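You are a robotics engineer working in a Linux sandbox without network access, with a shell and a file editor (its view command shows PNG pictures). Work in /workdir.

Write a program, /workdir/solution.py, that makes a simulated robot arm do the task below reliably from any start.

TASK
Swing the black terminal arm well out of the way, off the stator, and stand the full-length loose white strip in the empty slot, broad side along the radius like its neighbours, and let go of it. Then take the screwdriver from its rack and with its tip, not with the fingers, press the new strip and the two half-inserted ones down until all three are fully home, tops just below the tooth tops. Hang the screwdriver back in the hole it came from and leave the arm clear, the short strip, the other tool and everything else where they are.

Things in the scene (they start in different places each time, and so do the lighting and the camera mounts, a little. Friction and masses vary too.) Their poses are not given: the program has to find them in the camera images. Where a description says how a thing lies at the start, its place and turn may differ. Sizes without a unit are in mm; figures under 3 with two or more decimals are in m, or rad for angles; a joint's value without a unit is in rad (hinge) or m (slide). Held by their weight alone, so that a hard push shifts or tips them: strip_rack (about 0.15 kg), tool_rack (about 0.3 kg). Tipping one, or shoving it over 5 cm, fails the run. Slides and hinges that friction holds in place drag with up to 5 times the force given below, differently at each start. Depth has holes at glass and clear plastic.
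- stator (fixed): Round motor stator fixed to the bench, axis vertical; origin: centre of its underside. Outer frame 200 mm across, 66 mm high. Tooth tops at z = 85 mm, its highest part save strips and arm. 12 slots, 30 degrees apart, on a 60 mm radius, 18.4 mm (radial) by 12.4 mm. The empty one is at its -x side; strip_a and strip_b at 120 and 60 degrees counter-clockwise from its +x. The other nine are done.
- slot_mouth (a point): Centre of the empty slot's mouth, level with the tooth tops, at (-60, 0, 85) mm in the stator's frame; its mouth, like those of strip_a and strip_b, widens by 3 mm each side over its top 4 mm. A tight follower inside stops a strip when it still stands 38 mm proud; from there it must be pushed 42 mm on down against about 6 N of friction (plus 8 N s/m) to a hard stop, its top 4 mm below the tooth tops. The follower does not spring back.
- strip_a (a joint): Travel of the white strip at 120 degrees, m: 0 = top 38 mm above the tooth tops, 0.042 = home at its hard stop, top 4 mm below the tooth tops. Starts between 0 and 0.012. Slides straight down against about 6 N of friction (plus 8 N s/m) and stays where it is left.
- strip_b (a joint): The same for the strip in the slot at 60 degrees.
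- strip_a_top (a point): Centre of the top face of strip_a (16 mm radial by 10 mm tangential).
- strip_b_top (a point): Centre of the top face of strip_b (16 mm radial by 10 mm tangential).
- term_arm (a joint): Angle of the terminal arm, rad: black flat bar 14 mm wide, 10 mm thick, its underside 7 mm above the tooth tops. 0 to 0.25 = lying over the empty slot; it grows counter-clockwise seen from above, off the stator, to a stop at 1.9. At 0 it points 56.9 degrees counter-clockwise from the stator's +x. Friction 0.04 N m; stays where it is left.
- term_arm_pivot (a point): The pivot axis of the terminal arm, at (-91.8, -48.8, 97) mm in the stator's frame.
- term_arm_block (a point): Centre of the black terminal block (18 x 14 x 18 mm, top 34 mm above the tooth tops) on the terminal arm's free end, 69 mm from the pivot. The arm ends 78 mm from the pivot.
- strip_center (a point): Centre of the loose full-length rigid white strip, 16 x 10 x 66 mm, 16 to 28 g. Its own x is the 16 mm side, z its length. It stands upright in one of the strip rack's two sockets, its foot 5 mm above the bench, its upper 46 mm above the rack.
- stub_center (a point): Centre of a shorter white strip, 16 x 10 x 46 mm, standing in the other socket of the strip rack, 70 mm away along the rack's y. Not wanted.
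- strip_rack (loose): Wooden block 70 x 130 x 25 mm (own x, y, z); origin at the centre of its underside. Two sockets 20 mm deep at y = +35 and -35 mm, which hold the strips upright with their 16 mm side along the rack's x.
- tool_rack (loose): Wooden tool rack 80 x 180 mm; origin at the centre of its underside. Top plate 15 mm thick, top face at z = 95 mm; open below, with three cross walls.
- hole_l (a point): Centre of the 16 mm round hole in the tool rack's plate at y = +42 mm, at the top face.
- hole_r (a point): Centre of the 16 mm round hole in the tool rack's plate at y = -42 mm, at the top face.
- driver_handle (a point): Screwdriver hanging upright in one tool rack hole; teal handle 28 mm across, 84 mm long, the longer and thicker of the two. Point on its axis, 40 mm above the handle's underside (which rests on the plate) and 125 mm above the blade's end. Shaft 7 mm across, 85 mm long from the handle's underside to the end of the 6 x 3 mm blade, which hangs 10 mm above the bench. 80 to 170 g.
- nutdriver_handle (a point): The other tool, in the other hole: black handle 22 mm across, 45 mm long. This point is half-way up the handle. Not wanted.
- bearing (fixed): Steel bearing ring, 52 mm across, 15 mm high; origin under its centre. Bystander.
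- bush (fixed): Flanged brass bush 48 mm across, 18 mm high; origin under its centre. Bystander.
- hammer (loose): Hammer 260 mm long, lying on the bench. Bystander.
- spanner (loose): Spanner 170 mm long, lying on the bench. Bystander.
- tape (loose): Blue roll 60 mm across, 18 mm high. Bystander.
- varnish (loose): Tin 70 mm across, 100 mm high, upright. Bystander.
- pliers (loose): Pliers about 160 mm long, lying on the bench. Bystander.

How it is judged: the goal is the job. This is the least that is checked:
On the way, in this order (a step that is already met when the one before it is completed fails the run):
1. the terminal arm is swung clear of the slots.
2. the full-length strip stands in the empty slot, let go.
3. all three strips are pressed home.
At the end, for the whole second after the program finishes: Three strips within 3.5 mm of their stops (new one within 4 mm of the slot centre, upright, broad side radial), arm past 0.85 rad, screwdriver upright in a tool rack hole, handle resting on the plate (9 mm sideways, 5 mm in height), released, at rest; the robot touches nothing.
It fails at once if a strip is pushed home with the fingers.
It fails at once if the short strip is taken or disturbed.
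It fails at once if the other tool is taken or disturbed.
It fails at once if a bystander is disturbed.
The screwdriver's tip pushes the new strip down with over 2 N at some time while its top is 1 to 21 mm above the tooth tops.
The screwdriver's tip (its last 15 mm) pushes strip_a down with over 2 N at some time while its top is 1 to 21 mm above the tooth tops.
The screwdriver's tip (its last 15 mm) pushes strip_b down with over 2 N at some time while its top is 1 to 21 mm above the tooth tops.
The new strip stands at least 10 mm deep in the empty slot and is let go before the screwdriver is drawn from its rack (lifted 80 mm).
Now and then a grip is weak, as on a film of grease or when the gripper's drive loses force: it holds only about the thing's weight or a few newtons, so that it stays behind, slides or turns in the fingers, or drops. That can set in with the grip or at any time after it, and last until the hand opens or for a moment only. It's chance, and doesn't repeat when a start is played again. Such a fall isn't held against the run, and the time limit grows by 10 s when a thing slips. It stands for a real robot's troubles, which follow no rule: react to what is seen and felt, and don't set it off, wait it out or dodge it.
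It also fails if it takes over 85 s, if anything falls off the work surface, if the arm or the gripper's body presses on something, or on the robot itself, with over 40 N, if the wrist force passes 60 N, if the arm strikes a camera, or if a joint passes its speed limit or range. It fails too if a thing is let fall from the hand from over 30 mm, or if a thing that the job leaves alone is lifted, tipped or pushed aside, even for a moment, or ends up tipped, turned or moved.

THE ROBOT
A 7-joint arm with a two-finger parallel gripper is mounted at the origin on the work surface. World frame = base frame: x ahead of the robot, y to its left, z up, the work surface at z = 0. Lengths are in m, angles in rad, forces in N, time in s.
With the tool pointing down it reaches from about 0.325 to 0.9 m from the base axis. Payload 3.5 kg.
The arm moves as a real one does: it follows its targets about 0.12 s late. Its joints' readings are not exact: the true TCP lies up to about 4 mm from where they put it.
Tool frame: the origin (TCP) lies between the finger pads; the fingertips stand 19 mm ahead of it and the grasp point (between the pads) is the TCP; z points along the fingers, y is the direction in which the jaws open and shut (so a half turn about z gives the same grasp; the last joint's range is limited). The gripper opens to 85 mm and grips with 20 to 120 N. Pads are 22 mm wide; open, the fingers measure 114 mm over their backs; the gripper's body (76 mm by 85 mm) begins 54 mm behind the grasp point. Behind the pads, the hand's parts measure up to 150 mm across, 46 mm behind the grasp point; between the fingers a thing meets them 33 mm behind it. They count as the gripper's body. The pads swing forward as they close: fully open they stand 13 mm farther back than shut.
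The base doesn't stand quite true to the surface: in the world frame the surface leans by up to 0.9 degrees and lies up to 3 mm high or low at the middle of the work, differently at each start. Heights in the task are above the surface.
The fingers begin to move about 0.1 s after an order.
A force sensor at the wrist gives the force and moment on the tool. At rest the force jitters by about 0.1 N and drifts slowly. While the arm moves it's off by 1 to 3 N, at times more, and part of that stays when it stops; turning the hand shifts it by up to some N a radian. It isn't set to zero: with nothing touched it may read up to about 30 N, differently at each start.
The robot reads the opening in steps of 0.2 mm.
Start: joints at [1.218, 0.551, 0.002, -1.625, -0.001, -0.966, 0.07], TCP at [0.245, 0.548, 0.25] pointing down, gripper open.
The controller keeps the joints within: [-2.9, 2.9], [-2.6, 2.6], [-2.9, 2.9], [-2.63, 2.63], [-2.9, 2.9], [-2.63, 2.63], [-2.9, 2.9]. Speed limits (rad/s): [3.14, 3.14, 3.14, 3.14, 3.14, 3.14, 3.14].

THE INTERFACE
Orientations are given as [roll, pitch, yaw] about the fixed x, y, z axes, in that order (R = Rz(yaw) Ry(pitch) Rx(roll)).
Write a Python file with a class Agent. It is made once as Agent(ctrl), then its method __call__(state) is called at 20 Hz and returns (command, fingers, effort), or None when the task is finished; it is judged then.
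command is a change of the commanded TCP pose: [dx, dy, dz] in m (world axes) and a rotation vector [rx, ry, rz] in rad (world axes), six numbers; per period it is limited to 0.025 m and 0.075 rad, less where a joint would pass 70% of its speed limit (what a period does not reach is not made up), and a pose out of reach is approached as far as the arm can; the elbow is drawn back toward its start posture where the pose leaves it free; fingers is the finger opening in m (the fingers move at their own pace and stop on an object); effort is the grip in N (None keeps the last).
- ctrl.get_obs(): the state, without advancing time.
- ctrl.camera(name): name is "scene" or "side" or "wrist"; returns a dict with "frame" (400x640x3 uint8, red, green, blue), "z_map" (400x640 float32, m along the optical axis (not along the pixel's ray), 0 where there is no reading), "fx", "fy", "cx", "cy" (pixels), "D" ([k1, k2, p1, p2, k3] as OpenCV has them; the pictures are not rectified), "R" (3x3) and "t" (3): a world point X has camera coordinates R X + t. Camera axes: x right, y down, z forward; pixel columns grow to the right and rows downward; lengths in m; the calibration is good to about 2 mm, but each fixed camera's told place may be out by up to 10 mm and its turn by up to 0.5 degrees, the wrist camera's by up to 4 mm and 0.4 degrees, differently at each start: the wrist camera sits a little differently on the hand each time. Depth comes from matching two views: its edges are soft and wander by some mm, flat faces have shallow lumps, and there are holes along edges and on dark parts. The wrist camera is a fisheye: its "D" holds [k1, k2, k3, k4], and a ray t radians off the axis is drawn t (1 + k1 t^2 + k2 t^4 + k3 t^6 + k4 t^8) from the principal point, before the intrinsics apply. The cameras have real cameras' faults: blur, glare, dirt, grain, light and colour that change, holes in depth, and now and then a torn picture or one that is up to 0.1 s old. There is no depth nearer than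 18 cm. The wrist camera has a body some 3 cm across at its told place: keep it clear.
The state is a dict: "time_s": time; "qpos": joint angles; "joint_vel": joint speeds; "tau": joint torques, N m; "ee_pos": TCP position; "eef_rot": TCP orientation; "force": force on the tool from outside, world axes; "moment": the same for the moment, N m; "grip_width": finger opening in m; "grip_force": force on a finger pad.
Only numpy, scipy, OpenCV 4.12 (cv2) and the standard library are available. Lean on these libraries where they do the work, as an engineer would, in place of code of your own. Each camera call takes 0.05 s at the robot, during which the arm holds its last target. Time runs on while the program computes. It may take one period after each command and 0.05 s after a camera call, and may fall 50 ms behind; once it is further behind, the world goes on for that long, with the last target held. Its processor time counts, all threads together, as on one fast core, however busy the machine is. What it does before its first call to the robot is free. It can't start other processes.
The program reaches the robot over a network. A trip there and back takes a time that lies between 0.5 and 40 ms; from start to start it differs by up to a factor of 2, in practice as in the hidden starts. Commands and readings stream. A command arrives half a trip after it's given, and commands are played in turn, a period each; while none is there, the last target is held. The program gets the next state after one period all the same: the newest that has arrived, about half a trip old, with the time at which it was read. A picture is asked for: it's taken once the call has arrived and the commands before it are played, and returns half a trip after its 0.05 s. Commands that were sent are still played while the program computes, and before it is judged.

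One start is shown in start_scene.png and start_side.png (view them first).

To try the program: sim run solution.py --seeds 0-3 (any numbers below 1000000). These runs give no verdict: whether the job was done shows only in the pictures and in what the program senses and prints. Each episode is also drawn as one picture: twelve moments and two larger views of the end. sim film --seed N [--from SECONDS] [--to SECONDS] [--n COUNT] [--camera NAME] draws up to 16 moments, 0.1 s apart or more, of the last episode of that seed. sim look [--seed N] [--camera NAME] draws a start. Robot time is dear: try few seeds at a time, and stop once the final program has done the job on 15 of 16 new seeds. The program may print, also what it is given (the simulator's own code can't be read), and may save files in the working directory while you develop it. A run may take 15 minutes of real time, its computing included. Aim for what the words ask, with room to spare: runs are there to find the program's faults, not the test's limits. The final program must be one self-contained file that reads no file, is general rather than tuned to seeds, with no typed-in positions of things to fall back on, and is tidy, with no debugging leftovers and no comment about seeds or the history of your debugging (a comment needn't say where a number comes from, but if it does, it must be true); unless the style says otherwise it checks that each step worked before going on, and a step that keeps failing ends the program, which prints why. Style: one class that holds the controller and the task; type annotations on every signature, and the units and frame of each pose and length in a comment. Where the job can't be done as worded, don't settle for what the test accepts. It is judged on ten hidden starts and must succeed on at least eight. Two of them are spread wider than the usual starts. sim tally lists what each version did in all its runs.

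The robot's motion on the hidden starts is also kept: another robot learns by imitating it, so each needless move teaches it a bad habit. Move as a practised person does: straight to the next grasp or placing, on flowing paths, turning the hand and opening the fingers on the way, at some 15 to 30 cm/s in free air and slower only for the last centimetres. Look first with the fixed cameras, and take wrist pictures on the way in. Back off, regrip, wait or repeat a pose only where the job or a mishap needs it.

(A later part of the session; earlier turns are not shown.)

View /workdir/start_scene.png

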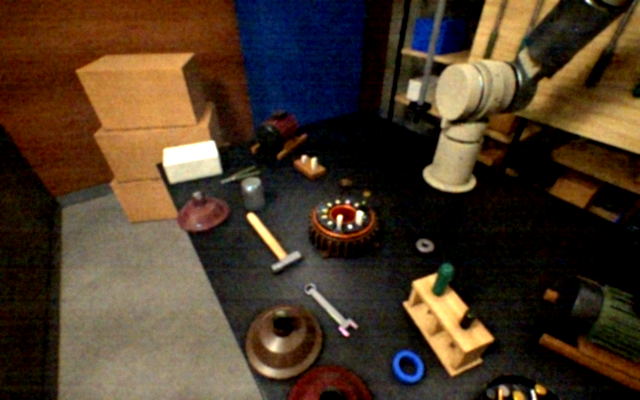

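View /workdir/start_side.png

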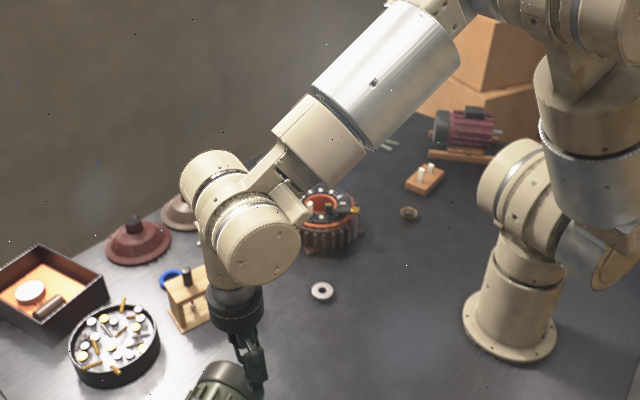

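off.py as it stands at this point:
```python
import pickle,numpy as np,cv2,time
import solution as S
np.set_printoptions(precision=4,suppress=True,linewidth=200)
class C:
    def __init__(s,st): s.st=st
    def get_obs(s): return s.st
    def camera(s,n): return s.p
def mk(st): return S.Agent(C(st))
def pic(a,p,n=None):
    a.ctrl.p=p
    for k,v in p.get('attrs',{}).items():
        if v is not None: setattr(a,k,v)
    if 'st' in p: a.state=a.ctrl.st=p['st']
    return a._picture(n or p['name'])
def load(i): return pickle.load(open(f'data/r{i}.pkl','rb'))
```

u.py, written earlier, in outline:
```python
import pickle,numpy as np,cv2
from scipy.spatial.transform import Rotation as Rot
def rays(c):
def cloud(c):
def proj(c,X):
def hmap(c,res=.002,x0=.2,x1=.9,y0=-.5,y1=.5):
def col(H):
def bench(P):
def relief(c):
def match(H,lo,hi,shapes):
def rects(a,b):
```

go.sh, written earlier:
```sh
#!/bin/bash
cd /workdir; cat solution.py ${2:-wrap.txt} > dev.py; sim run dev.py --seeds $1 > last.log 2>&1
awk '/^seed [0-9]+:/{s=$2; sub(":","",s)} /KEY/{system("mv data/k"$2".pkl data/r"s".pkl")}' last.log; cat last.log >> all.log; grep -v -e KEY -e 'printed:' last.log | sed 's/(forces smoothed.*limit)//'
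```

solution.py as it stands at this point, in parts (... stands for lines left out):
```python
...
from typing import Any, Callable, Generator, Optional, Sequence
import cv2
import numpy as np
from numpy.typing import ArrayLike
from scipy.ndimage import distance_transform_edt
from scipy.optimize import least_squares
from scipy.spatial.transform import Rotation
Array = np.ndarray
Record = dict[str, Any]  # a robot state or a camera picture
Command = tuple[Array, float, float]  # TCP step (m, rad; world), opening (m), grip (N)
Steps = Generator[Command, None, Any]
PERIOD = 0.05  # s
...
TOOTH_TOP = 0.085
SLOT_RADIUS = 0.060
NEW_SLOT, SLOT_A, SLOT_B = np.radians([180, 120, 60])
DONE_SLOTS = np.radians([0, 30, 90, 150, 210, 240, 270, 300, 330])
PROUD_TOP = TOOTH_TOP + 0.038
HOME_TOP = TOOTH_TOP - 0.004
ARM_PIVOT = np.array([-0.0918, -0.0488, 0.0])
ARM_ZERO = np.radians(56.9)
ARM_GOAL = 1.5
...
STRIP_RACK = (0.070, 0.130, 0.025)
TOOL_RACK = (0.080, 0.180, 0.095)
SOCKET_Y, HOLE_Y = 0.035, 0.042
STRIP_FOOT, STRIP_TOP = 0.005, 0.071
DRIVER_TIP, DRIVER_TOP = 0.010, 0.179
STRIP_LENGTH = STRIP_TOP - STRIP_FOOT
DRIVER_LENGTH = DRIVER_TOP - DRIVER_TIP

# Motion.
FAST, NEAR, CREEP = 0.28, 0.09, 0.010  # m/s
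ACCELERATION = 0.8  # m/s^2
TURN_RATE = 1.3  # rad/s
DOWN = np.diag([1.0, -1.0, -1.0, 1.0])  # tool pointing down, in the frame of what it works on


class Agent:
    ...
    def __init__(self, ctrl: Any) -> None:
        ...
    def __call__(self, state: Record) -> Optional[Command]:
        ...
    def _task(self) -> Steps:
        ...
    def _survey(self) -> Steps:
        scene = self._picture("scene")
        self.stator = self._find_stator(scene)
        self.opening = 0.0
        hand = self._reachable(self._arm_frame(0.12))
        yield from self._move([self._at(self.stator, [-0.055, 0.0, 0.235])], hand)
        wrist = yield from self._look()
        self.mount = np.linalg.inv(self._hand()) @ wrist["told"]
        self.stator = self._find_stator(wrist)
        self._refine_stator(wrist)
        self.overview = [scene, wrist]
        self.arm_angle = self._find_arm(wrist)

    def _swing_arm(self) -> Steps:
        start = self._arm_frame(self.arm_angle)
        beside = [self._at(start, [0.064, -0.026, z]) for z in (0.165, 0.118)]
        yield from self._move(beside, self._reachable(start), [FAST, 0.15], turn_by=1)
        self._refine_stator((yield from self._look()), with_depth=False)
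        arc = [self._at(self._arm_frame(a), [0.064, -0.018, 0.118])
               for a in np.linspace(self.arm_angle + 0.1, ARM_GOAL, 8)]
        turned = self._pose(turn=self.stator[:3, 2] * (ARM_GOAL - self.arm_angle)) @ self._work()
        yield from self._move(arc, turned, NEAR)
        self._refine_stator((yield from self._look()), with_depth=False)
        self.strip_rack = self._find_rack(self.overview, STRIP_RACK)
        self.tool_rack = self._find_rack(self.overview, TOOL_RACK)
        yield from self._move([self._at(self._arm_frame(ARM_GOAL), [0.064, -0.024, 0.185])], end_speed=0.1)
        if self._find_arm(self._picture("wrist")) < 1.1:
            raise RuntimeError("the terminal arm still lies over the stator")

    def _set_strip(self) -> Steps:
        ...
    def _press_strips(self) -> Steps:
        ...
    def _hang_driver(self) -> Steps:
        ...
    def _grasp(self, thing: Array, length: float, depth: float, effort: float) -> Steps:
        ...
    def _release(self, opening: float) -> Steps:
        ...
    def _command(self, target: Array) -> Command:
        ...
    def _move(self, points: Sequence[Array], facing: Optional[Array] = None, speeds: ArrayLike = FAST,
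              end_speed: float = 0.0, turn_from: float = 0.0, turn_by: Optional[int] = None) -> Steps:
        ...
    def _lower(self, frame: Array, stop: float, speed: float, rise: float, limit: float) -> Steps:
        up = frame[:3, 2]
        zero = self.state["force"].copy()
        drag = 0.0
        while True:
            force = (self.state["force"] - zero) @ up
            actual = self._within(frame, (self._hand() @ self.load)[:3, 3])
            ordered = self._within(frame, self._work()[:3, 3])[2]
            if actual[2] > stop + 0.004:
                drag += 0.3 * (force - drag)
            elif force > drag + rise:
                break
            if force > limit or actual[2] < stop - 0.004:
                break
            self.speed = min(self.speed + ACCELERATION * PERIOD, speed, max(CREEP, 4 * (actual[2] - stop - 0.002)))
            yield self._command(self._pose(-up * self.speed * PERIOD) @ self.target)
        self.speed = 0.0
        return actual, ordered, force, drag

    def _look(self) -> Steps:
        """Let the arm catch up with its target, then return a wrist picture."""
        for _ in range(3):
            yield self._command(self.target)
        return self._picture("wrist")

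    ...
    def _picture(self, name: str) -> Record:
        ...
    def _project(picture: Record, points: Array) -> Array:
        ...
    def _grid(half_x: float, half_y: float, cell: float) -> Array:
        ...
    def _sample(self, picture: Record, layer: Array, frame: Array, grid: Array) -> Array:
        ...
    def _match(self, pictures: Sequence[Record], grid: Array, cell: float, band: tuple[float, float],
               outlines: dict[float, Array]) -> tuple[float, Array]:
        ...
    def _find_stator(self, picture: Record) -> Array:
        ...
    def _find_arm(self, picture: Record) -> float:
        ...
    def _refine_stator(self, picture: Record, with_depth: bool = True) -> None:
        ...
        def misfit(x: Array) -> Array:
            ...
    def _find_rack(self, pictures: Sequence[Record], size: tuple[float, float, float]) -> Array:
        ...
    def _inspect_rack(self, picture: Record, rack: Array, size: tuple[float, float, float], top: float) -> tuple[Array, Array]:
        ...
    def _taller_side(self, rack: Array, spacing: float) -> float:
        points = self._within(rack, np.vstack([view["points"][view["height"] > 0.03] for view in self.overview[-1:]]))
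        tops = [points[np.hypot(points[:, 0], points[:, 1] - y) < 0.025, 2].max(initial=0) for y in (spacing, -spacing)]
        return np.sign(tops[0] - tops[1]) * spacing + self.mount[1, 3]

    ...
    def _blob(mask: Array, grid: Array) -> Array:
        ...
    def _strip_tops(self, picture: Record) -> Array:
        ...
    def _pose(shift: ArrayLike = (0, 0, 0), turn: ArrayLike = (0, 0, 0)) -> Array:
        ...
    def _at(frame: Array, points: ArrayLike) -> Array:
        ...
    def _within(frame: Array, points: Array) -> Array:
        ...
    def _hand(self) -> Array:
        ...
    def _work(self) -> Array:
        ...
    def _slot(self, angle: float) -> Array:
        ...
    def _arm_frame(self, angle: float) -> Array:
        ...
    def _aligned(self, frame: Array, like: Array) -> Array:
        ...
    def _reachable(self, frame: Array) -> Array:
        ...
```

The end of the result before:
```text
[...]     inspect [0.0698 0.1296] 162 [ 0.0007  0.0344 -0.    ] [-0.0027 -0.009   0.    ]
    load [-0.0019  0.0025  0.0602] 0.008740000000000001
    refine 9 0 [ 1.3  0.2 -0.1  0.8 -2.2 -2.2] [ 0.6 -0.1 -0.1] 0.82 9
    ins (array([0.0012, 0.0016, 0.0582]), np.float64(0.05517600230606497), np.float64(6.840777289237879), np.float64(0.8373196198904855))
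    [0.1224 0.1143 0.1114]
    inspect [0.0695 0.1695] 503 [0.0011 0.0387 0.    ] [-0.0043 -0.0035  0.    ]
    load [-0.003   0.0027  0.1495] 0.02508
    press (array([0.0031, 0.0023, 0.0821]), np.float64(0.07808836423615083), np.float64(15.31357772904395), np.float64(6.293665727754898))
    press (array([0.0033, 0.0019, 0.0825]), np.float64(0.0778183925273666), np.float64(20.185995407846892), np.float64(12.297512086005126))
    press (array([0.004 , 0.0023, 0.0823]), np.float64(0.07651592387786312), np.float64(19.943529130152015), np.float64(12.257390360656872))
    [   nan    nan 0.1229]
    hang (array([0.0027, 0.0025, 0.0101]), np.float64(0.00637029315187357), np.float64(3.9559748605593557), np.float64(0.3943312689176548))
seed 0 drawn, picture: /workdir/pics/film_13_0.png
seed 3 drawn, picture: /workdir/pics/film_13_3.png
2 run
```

```bash
cd /workdir; cat > trk.py <<'E'
from off import *
import sys
from scipy.spatial.transform import Rotation as Rot
def plot(t,Y,lo,hi,step,name,t0,t1):
    im=np.full((230,1800,3),255,np.uint8);X=lambda t:(t-t0)/(t1-t0)*1800;Yy=lambda y:229-(y-lo)/(hi-lo)*229
    for g in np.arange(lo,hi,step): cv2.line(im,(0,int(Yy(g))),(1800,int(Yy(g))),(210,)*3 if abs(g)>1e-9 else (90,)*3);cv2.putText(im,'%g'%g,(0,int(Yy(g))),0,.35,(0,0,0))
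    for g in range(int(t0),int(t1)+1): cv2.line(im,(int(X(g)),0),(int(X(g)),230),(220,)*3);cv2.putText(im,str(g),(int(X(g)),225),0,.35,(0,0,0))
    for y,c in zip(Y.T,((0,0,255),(0,160,0),(255,0,0))): cv2.polylines(im,[np.int32(np.c_[X(t),Yy(y)])],0,c,1)
    cv2.putText(im,name,(40,15),0,.5,(0,0,0));im[0]=0;return im
P,tr=load(sys.argv[1]);t=np.array([x[0]['time_s'] for x in tr]);g=lambda k:np.array([x[0][k] for x in tr]);T=np.array([x[1] for x in tr])
t0,t1=map(float,sys.argv[2:4]) if len(sys.argv)>2 else (0,t[-1])
p=g('ee_pos');q=T[:,:3,3]
tt=np.c_[t,t+.0499].ravel();qq=np.stack([np.vstack([q[:1],q[:-1]]),q],1).reshape(-1,3)
best=min((np.abs(np.diff(p-np.c_[[np.interp(t-l,tt,a) for a in qq.T]].T,axis=0)).mean(),l) for l in np.arange(.05,.25,.005));print(best)
e=p-np.c_[[np.interp(t-best[1],tt,a) for a in qq.T]].T
er=(Rot.from_euler('xyz',g('eef_rot'))*Rot.from_matrix(T[np.maximum(np.arange(len(t))-4,0),:3,:3]).inv()).as_rotvec()
cv2.imwrite('pics/d.png',np.vstack([plot(t,*a,t0,t1) for a in ((p-[.4,0,0],-.3,.4,.1,'pos'),(e*1000,-6,6,1,'err'),(er*1000,-12,12,2,'rot'),(g('force')-g('force')[0],-10,40,5,'F'),(g('moment')-g('moment')[0],-1,1,.25,'M'),(np.c_[g('grip_width')*1000,g('grip_force'),np.linalg.norm(np.gradient(p,t,axis=0),axis=1)*100],0,130,10,'grip,speed'))]))
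E
python3 trk.py 3
cat > sheet.py <<'E'
from off import *
import sys
from u import col
P,tr=load(sys.argv[1]);a=mk(tr[0][0]);out=[]
W=[(i,p) for i,p in enumerate(P) if p['name']=='wrist']
if len(sys.argv)>2: W=[(i,P[i]) for i in eval(sys.argv[2])]
for i,p in W:
    z=p['z_map'];c=cv2.applyColorMap(np.uint8(np.clip((z-.17)/.22,0,1)*255),cv2.COLORMAP_TURBO);c[z==0]=0
    im=np.vstack([cv2.resize(x[140:310,260:420],None,fx=2.4,fy=2.4,interpolation=0) for x in (p['frame'][...,::-1],c)])
    cv2.putText(im,'%d %.1f'%(i,p['st']['time_s']),(5,20),0,.6,(0,0,255),2);out.append(im)
while len(out)%5: out.append(out[0]*0)
cv2.imwrite('pics/s.png',np.vstack([np.hstack(out[i:i+5]) for i in range(0,len(out),5)]))
E
python3 sheet.py 3 "[2,3,5,6,8,9,10,12,13,14]"
```

View /workdir/pics/d.png

View /workdir/pics/s.png

```text
(np.float64(0.00022852430442447732), np.float64(0.12499999999999996))
```

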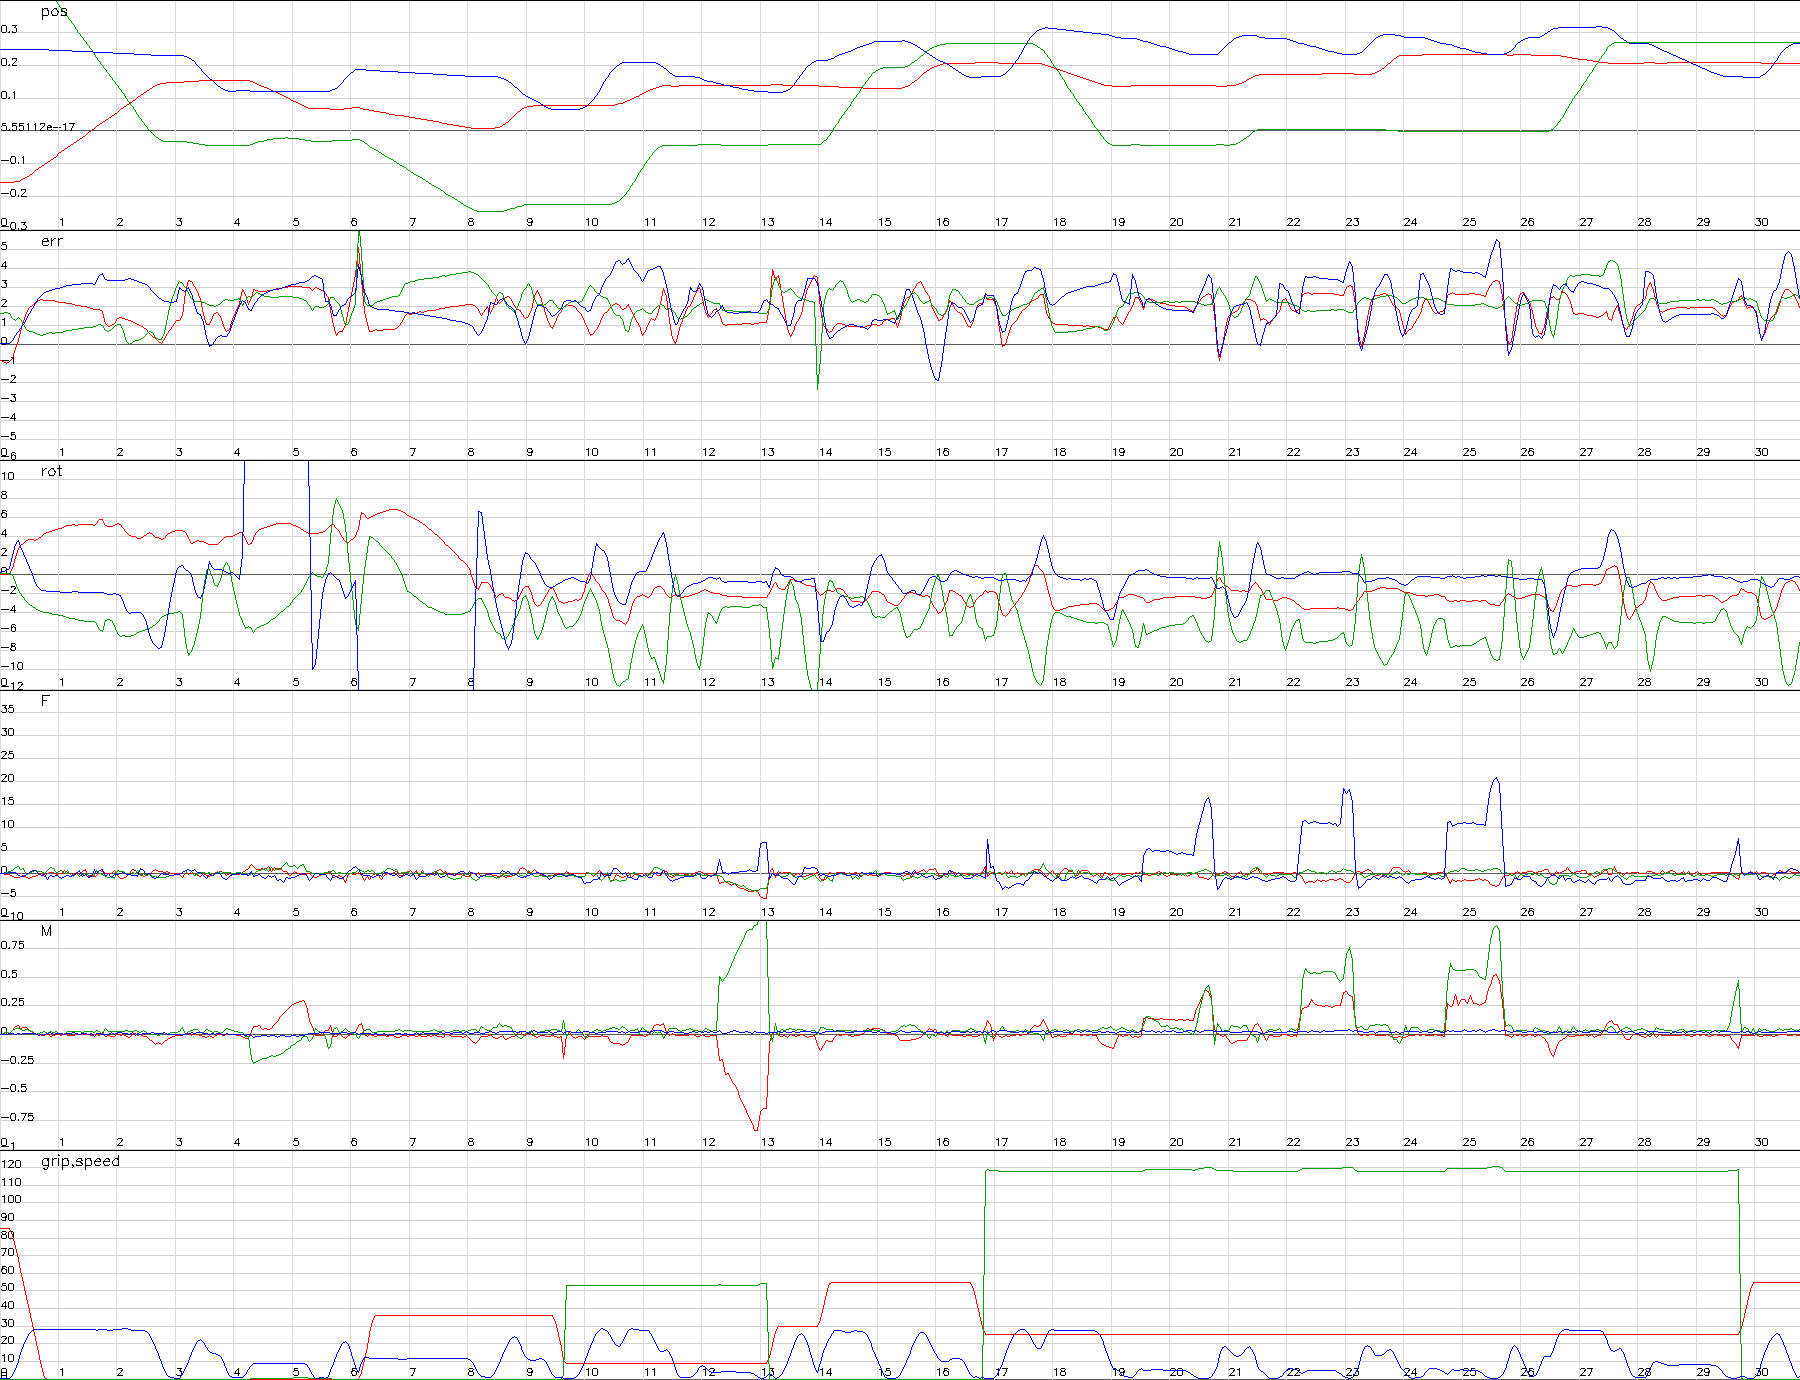

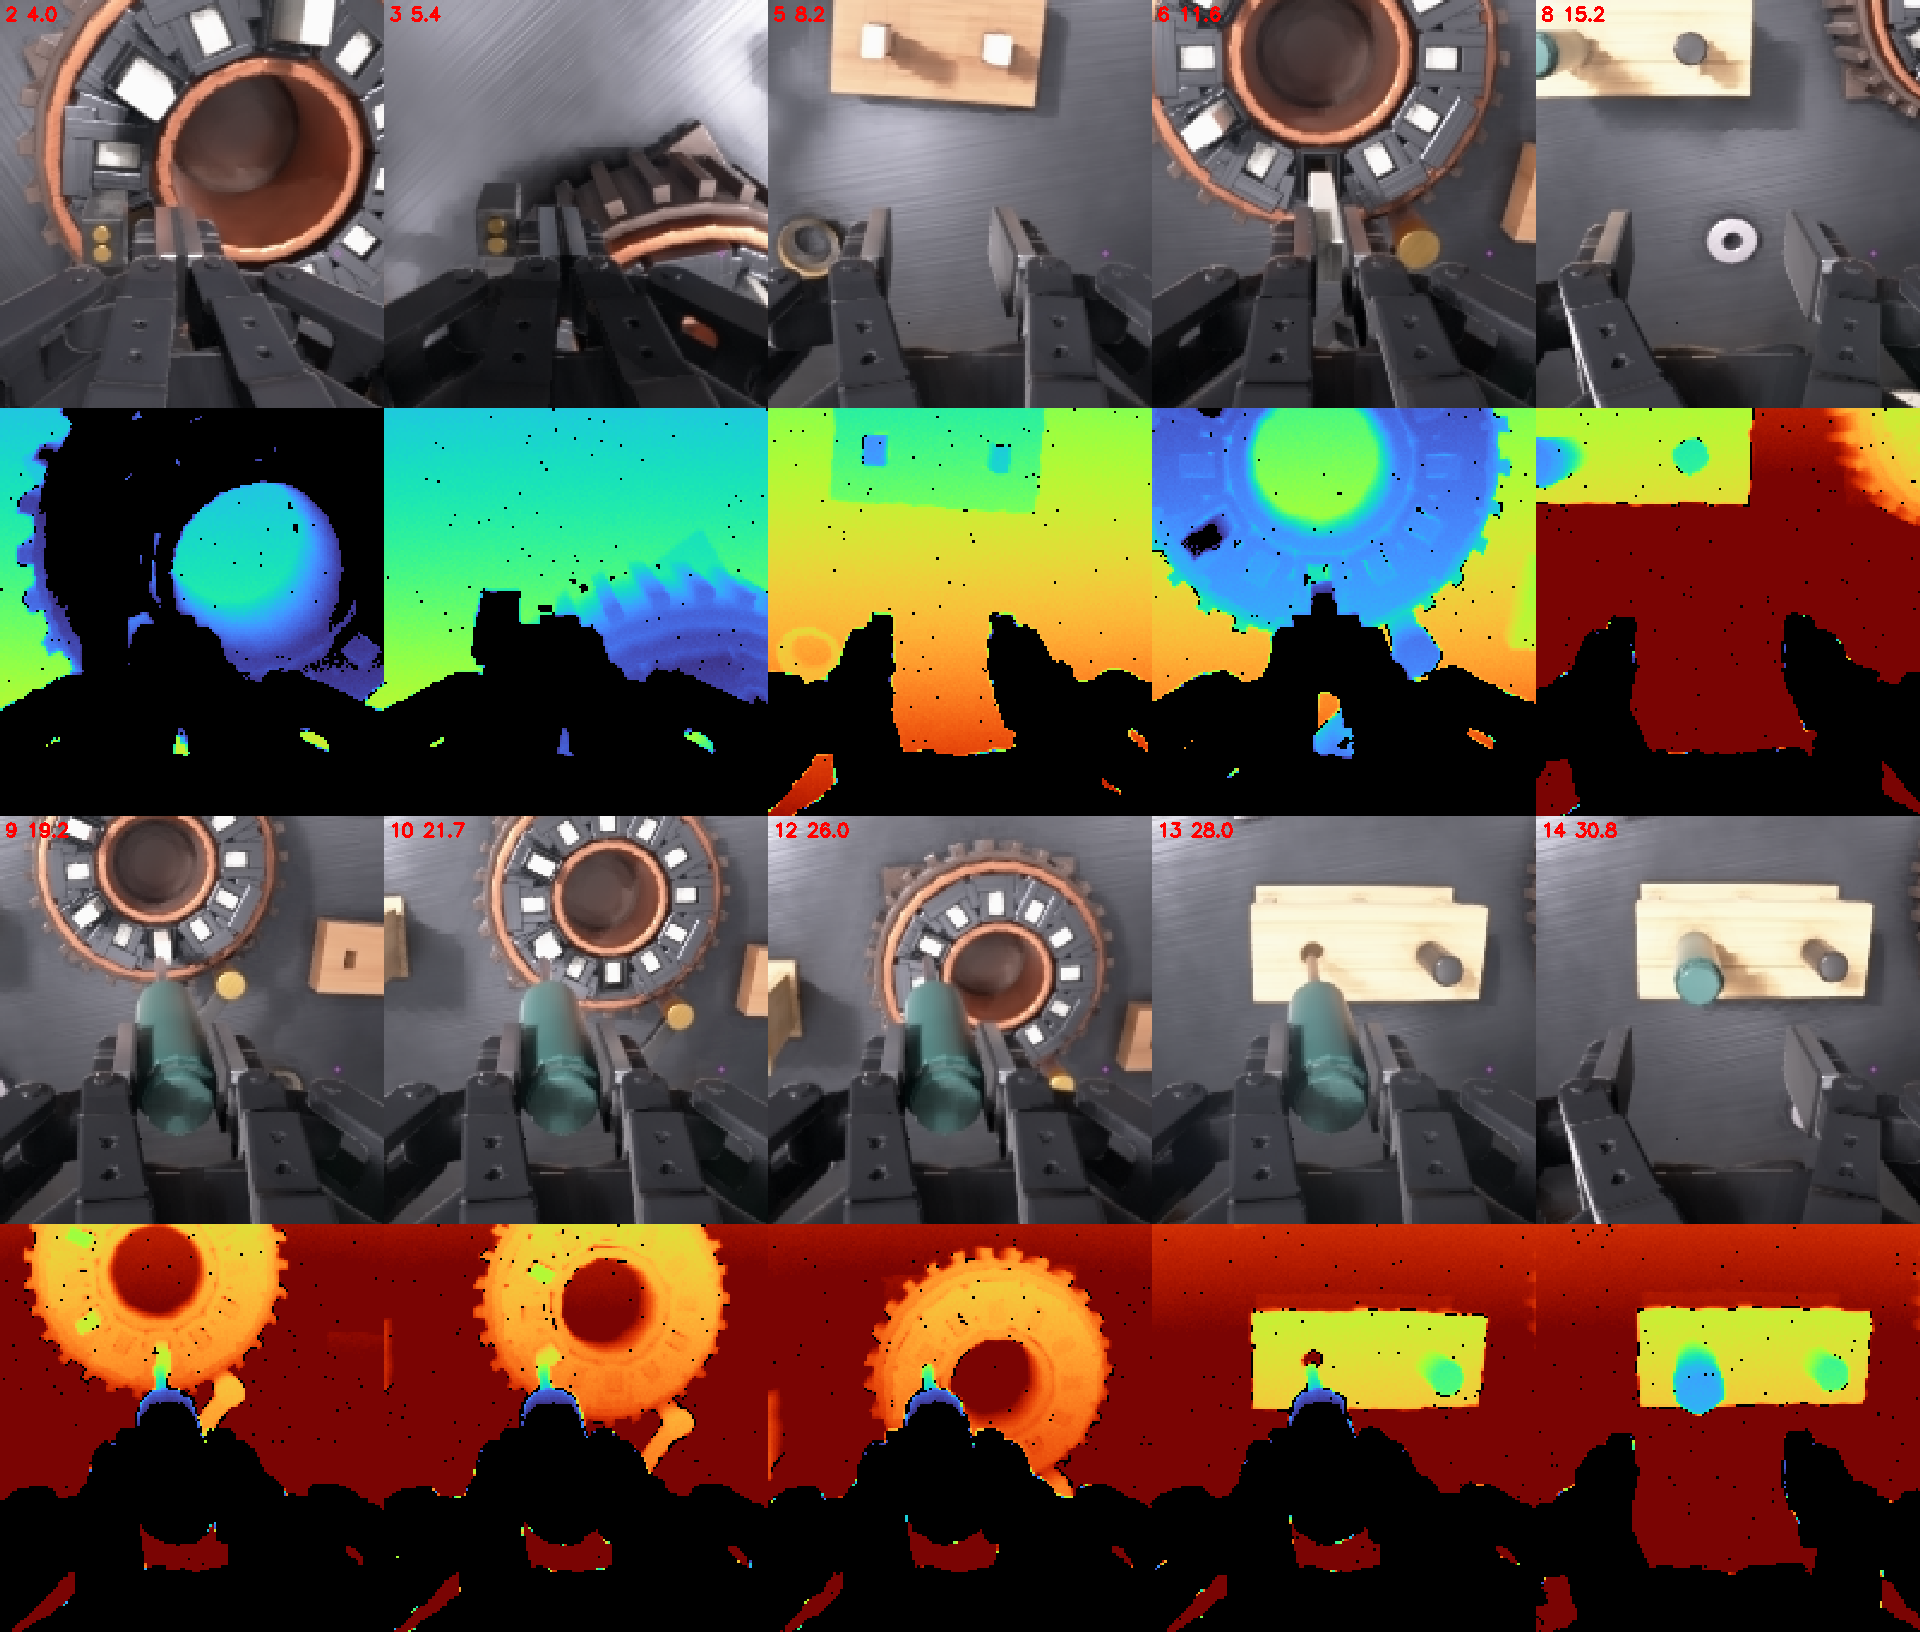

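```bash
cd /workdir; python3 - <<'E'
s=open('solution.py').read()
def rep(a,b):
    global s
    assert a in s,a
    s=s.replace(a,b)
rep("self.overview[-1:]]","self.overview]")
rep("self._reachable(self._arm_frame(0.12))","self._reachable(self._arm_frame(0.12 - np.pi / 2))")
rep("self._reachable(start)","self._reachable(self._arm_frame(self.arm_angle - np.pi / 2))")
rep("[-0.055, 0.0, 0.235]","[-0.065, 0.01, 0.235]")
rep("""        return self._picture("wrist")
""","""        picture = self._picture("wrist")
        self.state = self.ctrl.get_obs()
        offset = np.linalg.inv(self.target) @ self._hand()
        self.target = self.target @ self._pose(0.5 * offset[:3, 3], 0.5 * Rotation.from_matrix(offset[:3, :3]).as_rotvec())
        return picture
""")
rep("""            yield self._command(self._pose(-up * self.speed * PERIOD) @ self.target)""",
"""            step = np.r_[-0.12 * actual[:2] + 0.00006 * ((self.state["force"] - zero) @ frame[:3, :2]), -self.speed * PERIOD]
            yield self._command(self._pose(frame[:3, :3] @ step) @ self.target)""")
rep("return actual, ordered, force, drag","return np.r_[actual*1000, ordered*1000, force, drag].round(1)")
rep("0.28, 0.09, 0.010","0.28, 0.09, 0.015")
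open('solution.py','w').write(s)
E
./go.sh 0-7 | grep -v -e stator -e 'rack ' -e drawn
```

```text
seed 0: ran (33.94 s, 0.06 s of it while the program computed)
  peaks : {'wrist_N': 25.11, 'joint_speed': 0.46}
    refine 9 1 [ -0.1   0.7  -1.    0.    0.  -10.9] [-0.  0. -0.] 0.75 5
    arm 325 -0.02739604520021267
    refine 3 0 [ 0.7  0.7 -0.2  1.5 -0.1  1.1] [-0.4 -0.6 -0.2] 0.73 4
    refine 8 0 [ 1.4 -2.  -0.3 -2.1  2.3  2.4] [-0.3 -3.2 -0.7] 0.74 8
    arm 73 1.3485067203348937
    inspect [0.0698 0.1295] 142 [-0.0005  0.0349  0.    ] [0.0003 0.0016 0.    ]
    load [-0.0004  0.0009  0.0589] 0.00893
    refine 9 2 [ 0.2 -0.3 -0.2 -3.1 -1.1 -1.4] [-0.7 -2.7 -0.3] 0.9 6
    ins [-0.6  0.3 58.1 56.2  5.5 -0.5]
    [0.1218 0.1144 0.1212]
    inspect [0.0698 0.1697] 469 [ 0.0004 -0.0416 -0.    ] [-0.001  -0.0111  0.    ]
    load [-0.0009 -0.0006  0.1473] 0.02546
    press [ 0.9 -0.  81.6 78.9 15.2  5.8]
    press [ 0.6  0.2 81.8 77.4 20.7 11.7]
    press [ 0.8  0.3 81.7 76.6 21.2 12.1]
    [0.081   nan 0.141]
    hang [-0.2 -0.1 10.1  8.3  4.8 -0.3]
seed 1: ran (32.6 s, 0.06 s of it while the program computed)
  peaks : {'wrist_N': 24.2, 'joint_speed': 0.33}
    refine 9 0 [-1.3  0.3 -0.5 -0.  -0.  18.5] [-0.  0. -0.] 0.5 10
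    arm 367 0.1540917085002564
    refine 8 0 [-0.4 -0.5 -0.3 -0.8  1.4  0.6] [ 0.1 -0.2 -0. ] 0.58 3
    refine 9 0 [ 1.1 -4.1  0.3  0.9 -3.1 -0.5] [ 3.9 -2.2 -0.5] 0.89 8
    arm 95 1.3459980774005307
    inspect [0.0701 0.1306] 153 [ 0.0003 -0.0352  0.    ] [-0.0116 -0.0067  0.    ]
    load [0.0004 0.0002 0.0579] 0.00893
    refine 9 0 [ 0.  -0.   0.  -1.   0.4  0.3] [ 3.6 -2.1 -0.6] 0.89 4
    ins [-0.2  0.3 57.5 55.8  5.  -0.6]
    [0.1219 0.1197 0.1181]
    inspect [0.0698 0.1701] 498 [ 0.0003 -0.0424  0.    ] [0.0011 0.0008 0.    ]
    load [-0.0007  0.0007  0.1474] 0.02546
    press [ 1.3 -0.3 81.  77.6 15.6  5.7]
    press [ 0.9  0.1 81.1 76.5 19.3  8.1]
    press [ 0.9  0.6 81.  75.2 21.8 11.8]
    [   nan    nan 0.1542]
    hang [-0.4 -0.1 10.   8.6  8.1 -0.8]
seed 2: ran (32.87 s, 0.06 s of it while the program computed)
  peaks : {'wrist_N': 23.92, 'joint_speed': 0.45}
    refine 9 0 [-0.2  0.1 -1.2 -0.  -0.   1.2] [-0.  0. -0.] 0.69 4
    arm 368 0.1276119603219248
    refine 9 0 [ 0.6  1.5 -0.8  4.9 -0.8  0.5] [ 0.  -0.4 -0. ] 0.85 6
    refine 9 0 [ 2.9 -2.6  0.2 -0.7 -1.   0.5] [ 1.1 -3.8 -0.7] 0.92 10
    arm 103 1.382277108481852
    inspect [0.0701 0.1294] 128 [ 0.0001 -0.035   0.    ] [ 0.0042 -0.0062  0.    ]
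    load [0.0002 0.0005 0.058 ] 0.00893
    refine 9 0 [-0.1  0.2 -0.  -0.7  0.7  1.5] [ 0.7 -3.7 -0.5] 0.91 4
    ins [-0.2 -0.1 58.5 57.   4.9 -0.2]
    [0.1217 0.118  0.1155]
    inspect [0.0697 0.1686] 458 [ 0.0004 -0.0415  0.    ] [ 0.0041 -0.012   0.    ]
    load [-0.0011 -0.0008  0.1476] 0.02546
    press [ 1.2  0.1 81.9 78.7 16.5  6.1]
    press [ 0.6 -0.1 78.9 74.3 19.  11.8]
    press [ 0.7  0.1 78.7 73.5 19.5 11.5]
    [   nan    nan 0.1349]
    hang [ 0.4 -0.2  6.7  4.4  6.7 -0.3]
seed 3: ran (31.27 s, 0.06 s of it while the program computed)
  peaks : {'wrist_N': 24.71, 'joint_speed': 0.32}
    refine 9 0 [-0.8  0.6 -1.1  0.  -0.  17.8] [-0.  0.  0.] 0.71 6
    arm 347 0.10671866368677657
    refine 9 0 [-0.5 -1.1 -0.6 -2.1 -0.7 -2. ] [0.6 0.5 0.2] 1.11 4
    refine 9 0 [ 0.7 -0.6  0.3  0.8 -1.3  1.1] [ 1.2 -0.1  0.2] 1.12 6
    arm 73 1.3546924122796722
    inspect [0.0697 0.1298] 155 [ 0.0002  0.0351 -0.    ] [-0.0016 -0.0095  0.    ]
    load [-0.0005  0.0001  0.0583] 0.00893
    refine 9 0 [-0.   0.1  0.1 -0.4  0.   0.8] [ 1.1 -0.   0.1] 1.06 3
    ins [-0.3  0.  58.2 56.3  5.  -0.8]
    [0.122  0.1143 0.1115]
    inspect [0.0695 0.1691] 472 [-0.0001  0.0423  0.    ] [ 0.0027 -0.001   0.    ]
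    load [-0.001   0.0014  0.1479] 0.02527
    press [ 1.  -0.1 82.  79.1 15.   6. ]
    press [ 0.7 -0.4 82.  77.6 20.5 12. ]
    press [ 0.7 -0.1 81.9 76.9 21.1 11.7]
    [   nan    nan 0.1535]
    hang [-0.2 -0.1 10.   8.5  3.5 -0.3]
seed 4: ran (32.11 s, 0.06 s of it while the program computed)
  peaks : {'wrist_N': 22.2, 'joint_speed': 0.41}
    refine 9 0 [-0.3  0.4 -0.7  0.   0.   4.2] [-0.  0.  0.] 0.65 4
    arm 325 0.16388463473450943
    refine 7 0 [ 0.2 -0.3 -0.4 -0.8  0.   0.6] [-0.1 -0.1 -0. ] 0.69 4
    refine 9 0 [-0.5 -0.9  0.1  0.7 -1.3 -0.7] [1.2 0.2 0.2] 0.76 6
    arm 71 1.3476119941866198
    inspect [0.0692 0.1292] 167 [ 0.0001 -0.0349 -0.    ] [0.0011 0.001  0.    ]
    load [-0.0006  0.0006  0.0588] 0.00912
    refine 9 0 [ 0.   0.1 -0.1 -0.7  0.3  1.6] [0.9 0.3 0.2] 0.84 4
    ins [-0.1 -0.3 58.  56.   4.3 -1.1]
    [0.1224 0.1115 0.119 ]
    inspect [0.0694 0.1687] 496 [ 0.0001 -0.0417  0.    ] [-0.0007 -0.0082  0.    ]
    load [-0.0014  0.      0.1476] 0.025650000000000003
    press [ 0.9 -0.1 81.6 78.9 13.8  6.1]
    press [ 0.6 -0.1 81.7 77.8 16.7  7.6]
    press [ 0.3  0.  81.7 78.3 13.7  6.1]
    [   nan    nan 0.1485]
    hang [-0.2  0.2 10.   8.6  5.6 -0.5]
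seed 5: ran (33.02 s, 0.06 s of it while the program computed)
  peaks : {'wrist_N': 49.12, 'joint_speed': 0.33}
    refine 9 0 [-1.   1.1 -0.5  0.  -0.  19.8] [-0.  0. -0.] 0.47 10
    arm 337 0.19692066537160302
    refine 9 0 [-0.1  1.  -0.6  2.2 -0.3  1.6] [-0.1  0.2  0. ] 0.79 4
    refine 9 0 [-1.3 -0.   0.2  0.5 -1.6 -1.5] [0.9 1.6 0.6] 0.86 6
    arm 54 1.334891374932575
    inspect [0.0695 0.13  ] 158 [-0.0005  0.035  -0.    ] [-0.0024 -0.0012  0.    ]
    load [-0.0001 -0.0003  0.058 ] 0.00912
    refine 9 0 [-0.3  0.1  0.6 -0.7  1.3  1.6] [0.5 1.8 0.2] 0.85 4
    ins [ 0.  -0.  52.8 50.9  0.2 -0.3]
    [0.1234 0.1127 0.1129]
    inspect [0.0695 0.1702] 473 [ 0.0002  0.0413 -0.    ] [-0.0016  0.004   0.    ]
    load [-0.0006  0.0013  0.1477] 0.025650000000000003
    press [ 0.8  0.3 81.2 77.9 15.   5.9]
    press [ 0.6  0.1 81.2 75.5 22.3 11.8]
    press [ 3.5  0.  86.5 75.4 46.1 36.8]
    [   nan    nan 0.1424]
    hang [ 0.1 -0.  16.  10.3 12.8  3.9]
seed 6: ran (30.67 s, 0.06 s of it while the program computed)
  peaks : {'wrist_N': 27.8, 'joint_speed': 0.36}
    refine 9 0 [-0.4 -0.2 -1.8  0.  -0.  22.9] [ 0.  0. -0.] 0.88 5
    arm 346 0.19435246102577644
    refine 9 0 [ 0.5  0.1 -0.4 -0.2 -1.   0.4] [-0.2 -0.   0. ] 1.08 4
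    refine 8 0 [ 0.2 -0.2  0.4 -0.1 -1.6  1.3] [0.  0.1 0. ] 1.14 4
    arm 93 1.39972775917588
    inspect [0.0695 0.1294] 130 [ 0.0002 -0.0346 -0.    ] [-0.0019  0.0027  0.    ]
    load [-0.0003  0.0007  0.0585] 0.008740000000000001
    refine 9 0 [-0.1  0.   0.  -0.3  0.9  0.7] [-0.2 -0.   0. ] 1.13 4
    ins [ 0.  -0.5 58.8 56.9  4.9 -0.4]
    [0.1215 0.1129 0.1136]
    inspect [0.0701 0.1687] 479 [ 0.0011  0.043  -0.    ] [-0.0136 -0.01    0.    ]
    load [-0.001  -0.0004  0.1479] 0.02508
    press [ 0.7 -0.2 82.4 79.4 15.5  6.2]
    press [ 0.9 -0.2 82.4 77.8 23.2 11.5]
    press [ 0.8 -0.2 82.4 77.7 21.5 12.5]
    [   nan 0.0814 0.1491]
    hang [ 0.2 -0.3 10.   7.8  3.4 -0.4]
seed 7: ran (32.27 s, 0.06 s of it while the program computed)
  peaks : {'wrist_N': 26.2, 'joint_speed': 0.31}
    refine 9 0 [-0.2 -1.3 -1.   0.  -0.   4.9] [ 0.  0. -0.] 0.66 8
    arm 341 0.08155253241678377
    refine 9 0 [ 0.3 -0.9 -0.2 -1.2 -1.5 -0.2] [ 0.5  0.1 -0. ] 1.5 4
    refine 9 0 [ 0.2 -1.5  0.3  0.9 -1.6 -1.7] [ 2.2 -0.5 -0. ] 1.47 6
    arm 85 1.361604518418378
    inspect [0.0698 0.1301] 136 [ 0.0002  0.0345 -0.    ] [ 0.0043 -0.01    0.    ]
    load [-0.0004 -0.      0.0582] 0.00893
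    refine 9 0 [ 0.1  0.1 -0.1 -0.1 -0.4 -0.2] [ 2.2 -0.4  0. ] 1.37 3
    ins [-0.2  0.1 57.9 56.1  4.4 -1. ]
    [0.1224 0.1171 0.1166]
    inspect [0.0695 0.17  ] 490 [ 0.0003  0.0428 -0.    ] [ 0.0021 -0.0041  0.    ]
    load [-0.0006  0.0003  0.1476] 0.02546
    press [ 1.  -0.2 81.1 78.  15.2  6.2]
    press [ 0.5 -0.3 81.3 76.6 21.2 12.2]
    press [ 0.4 -0.1 81.3 76.7 19.6 12. ]
    [   nan 0.0811 0.1545]
    hang [ 0.4  0.1  9.7  7.3  6.7 -0.3]
8 run
```

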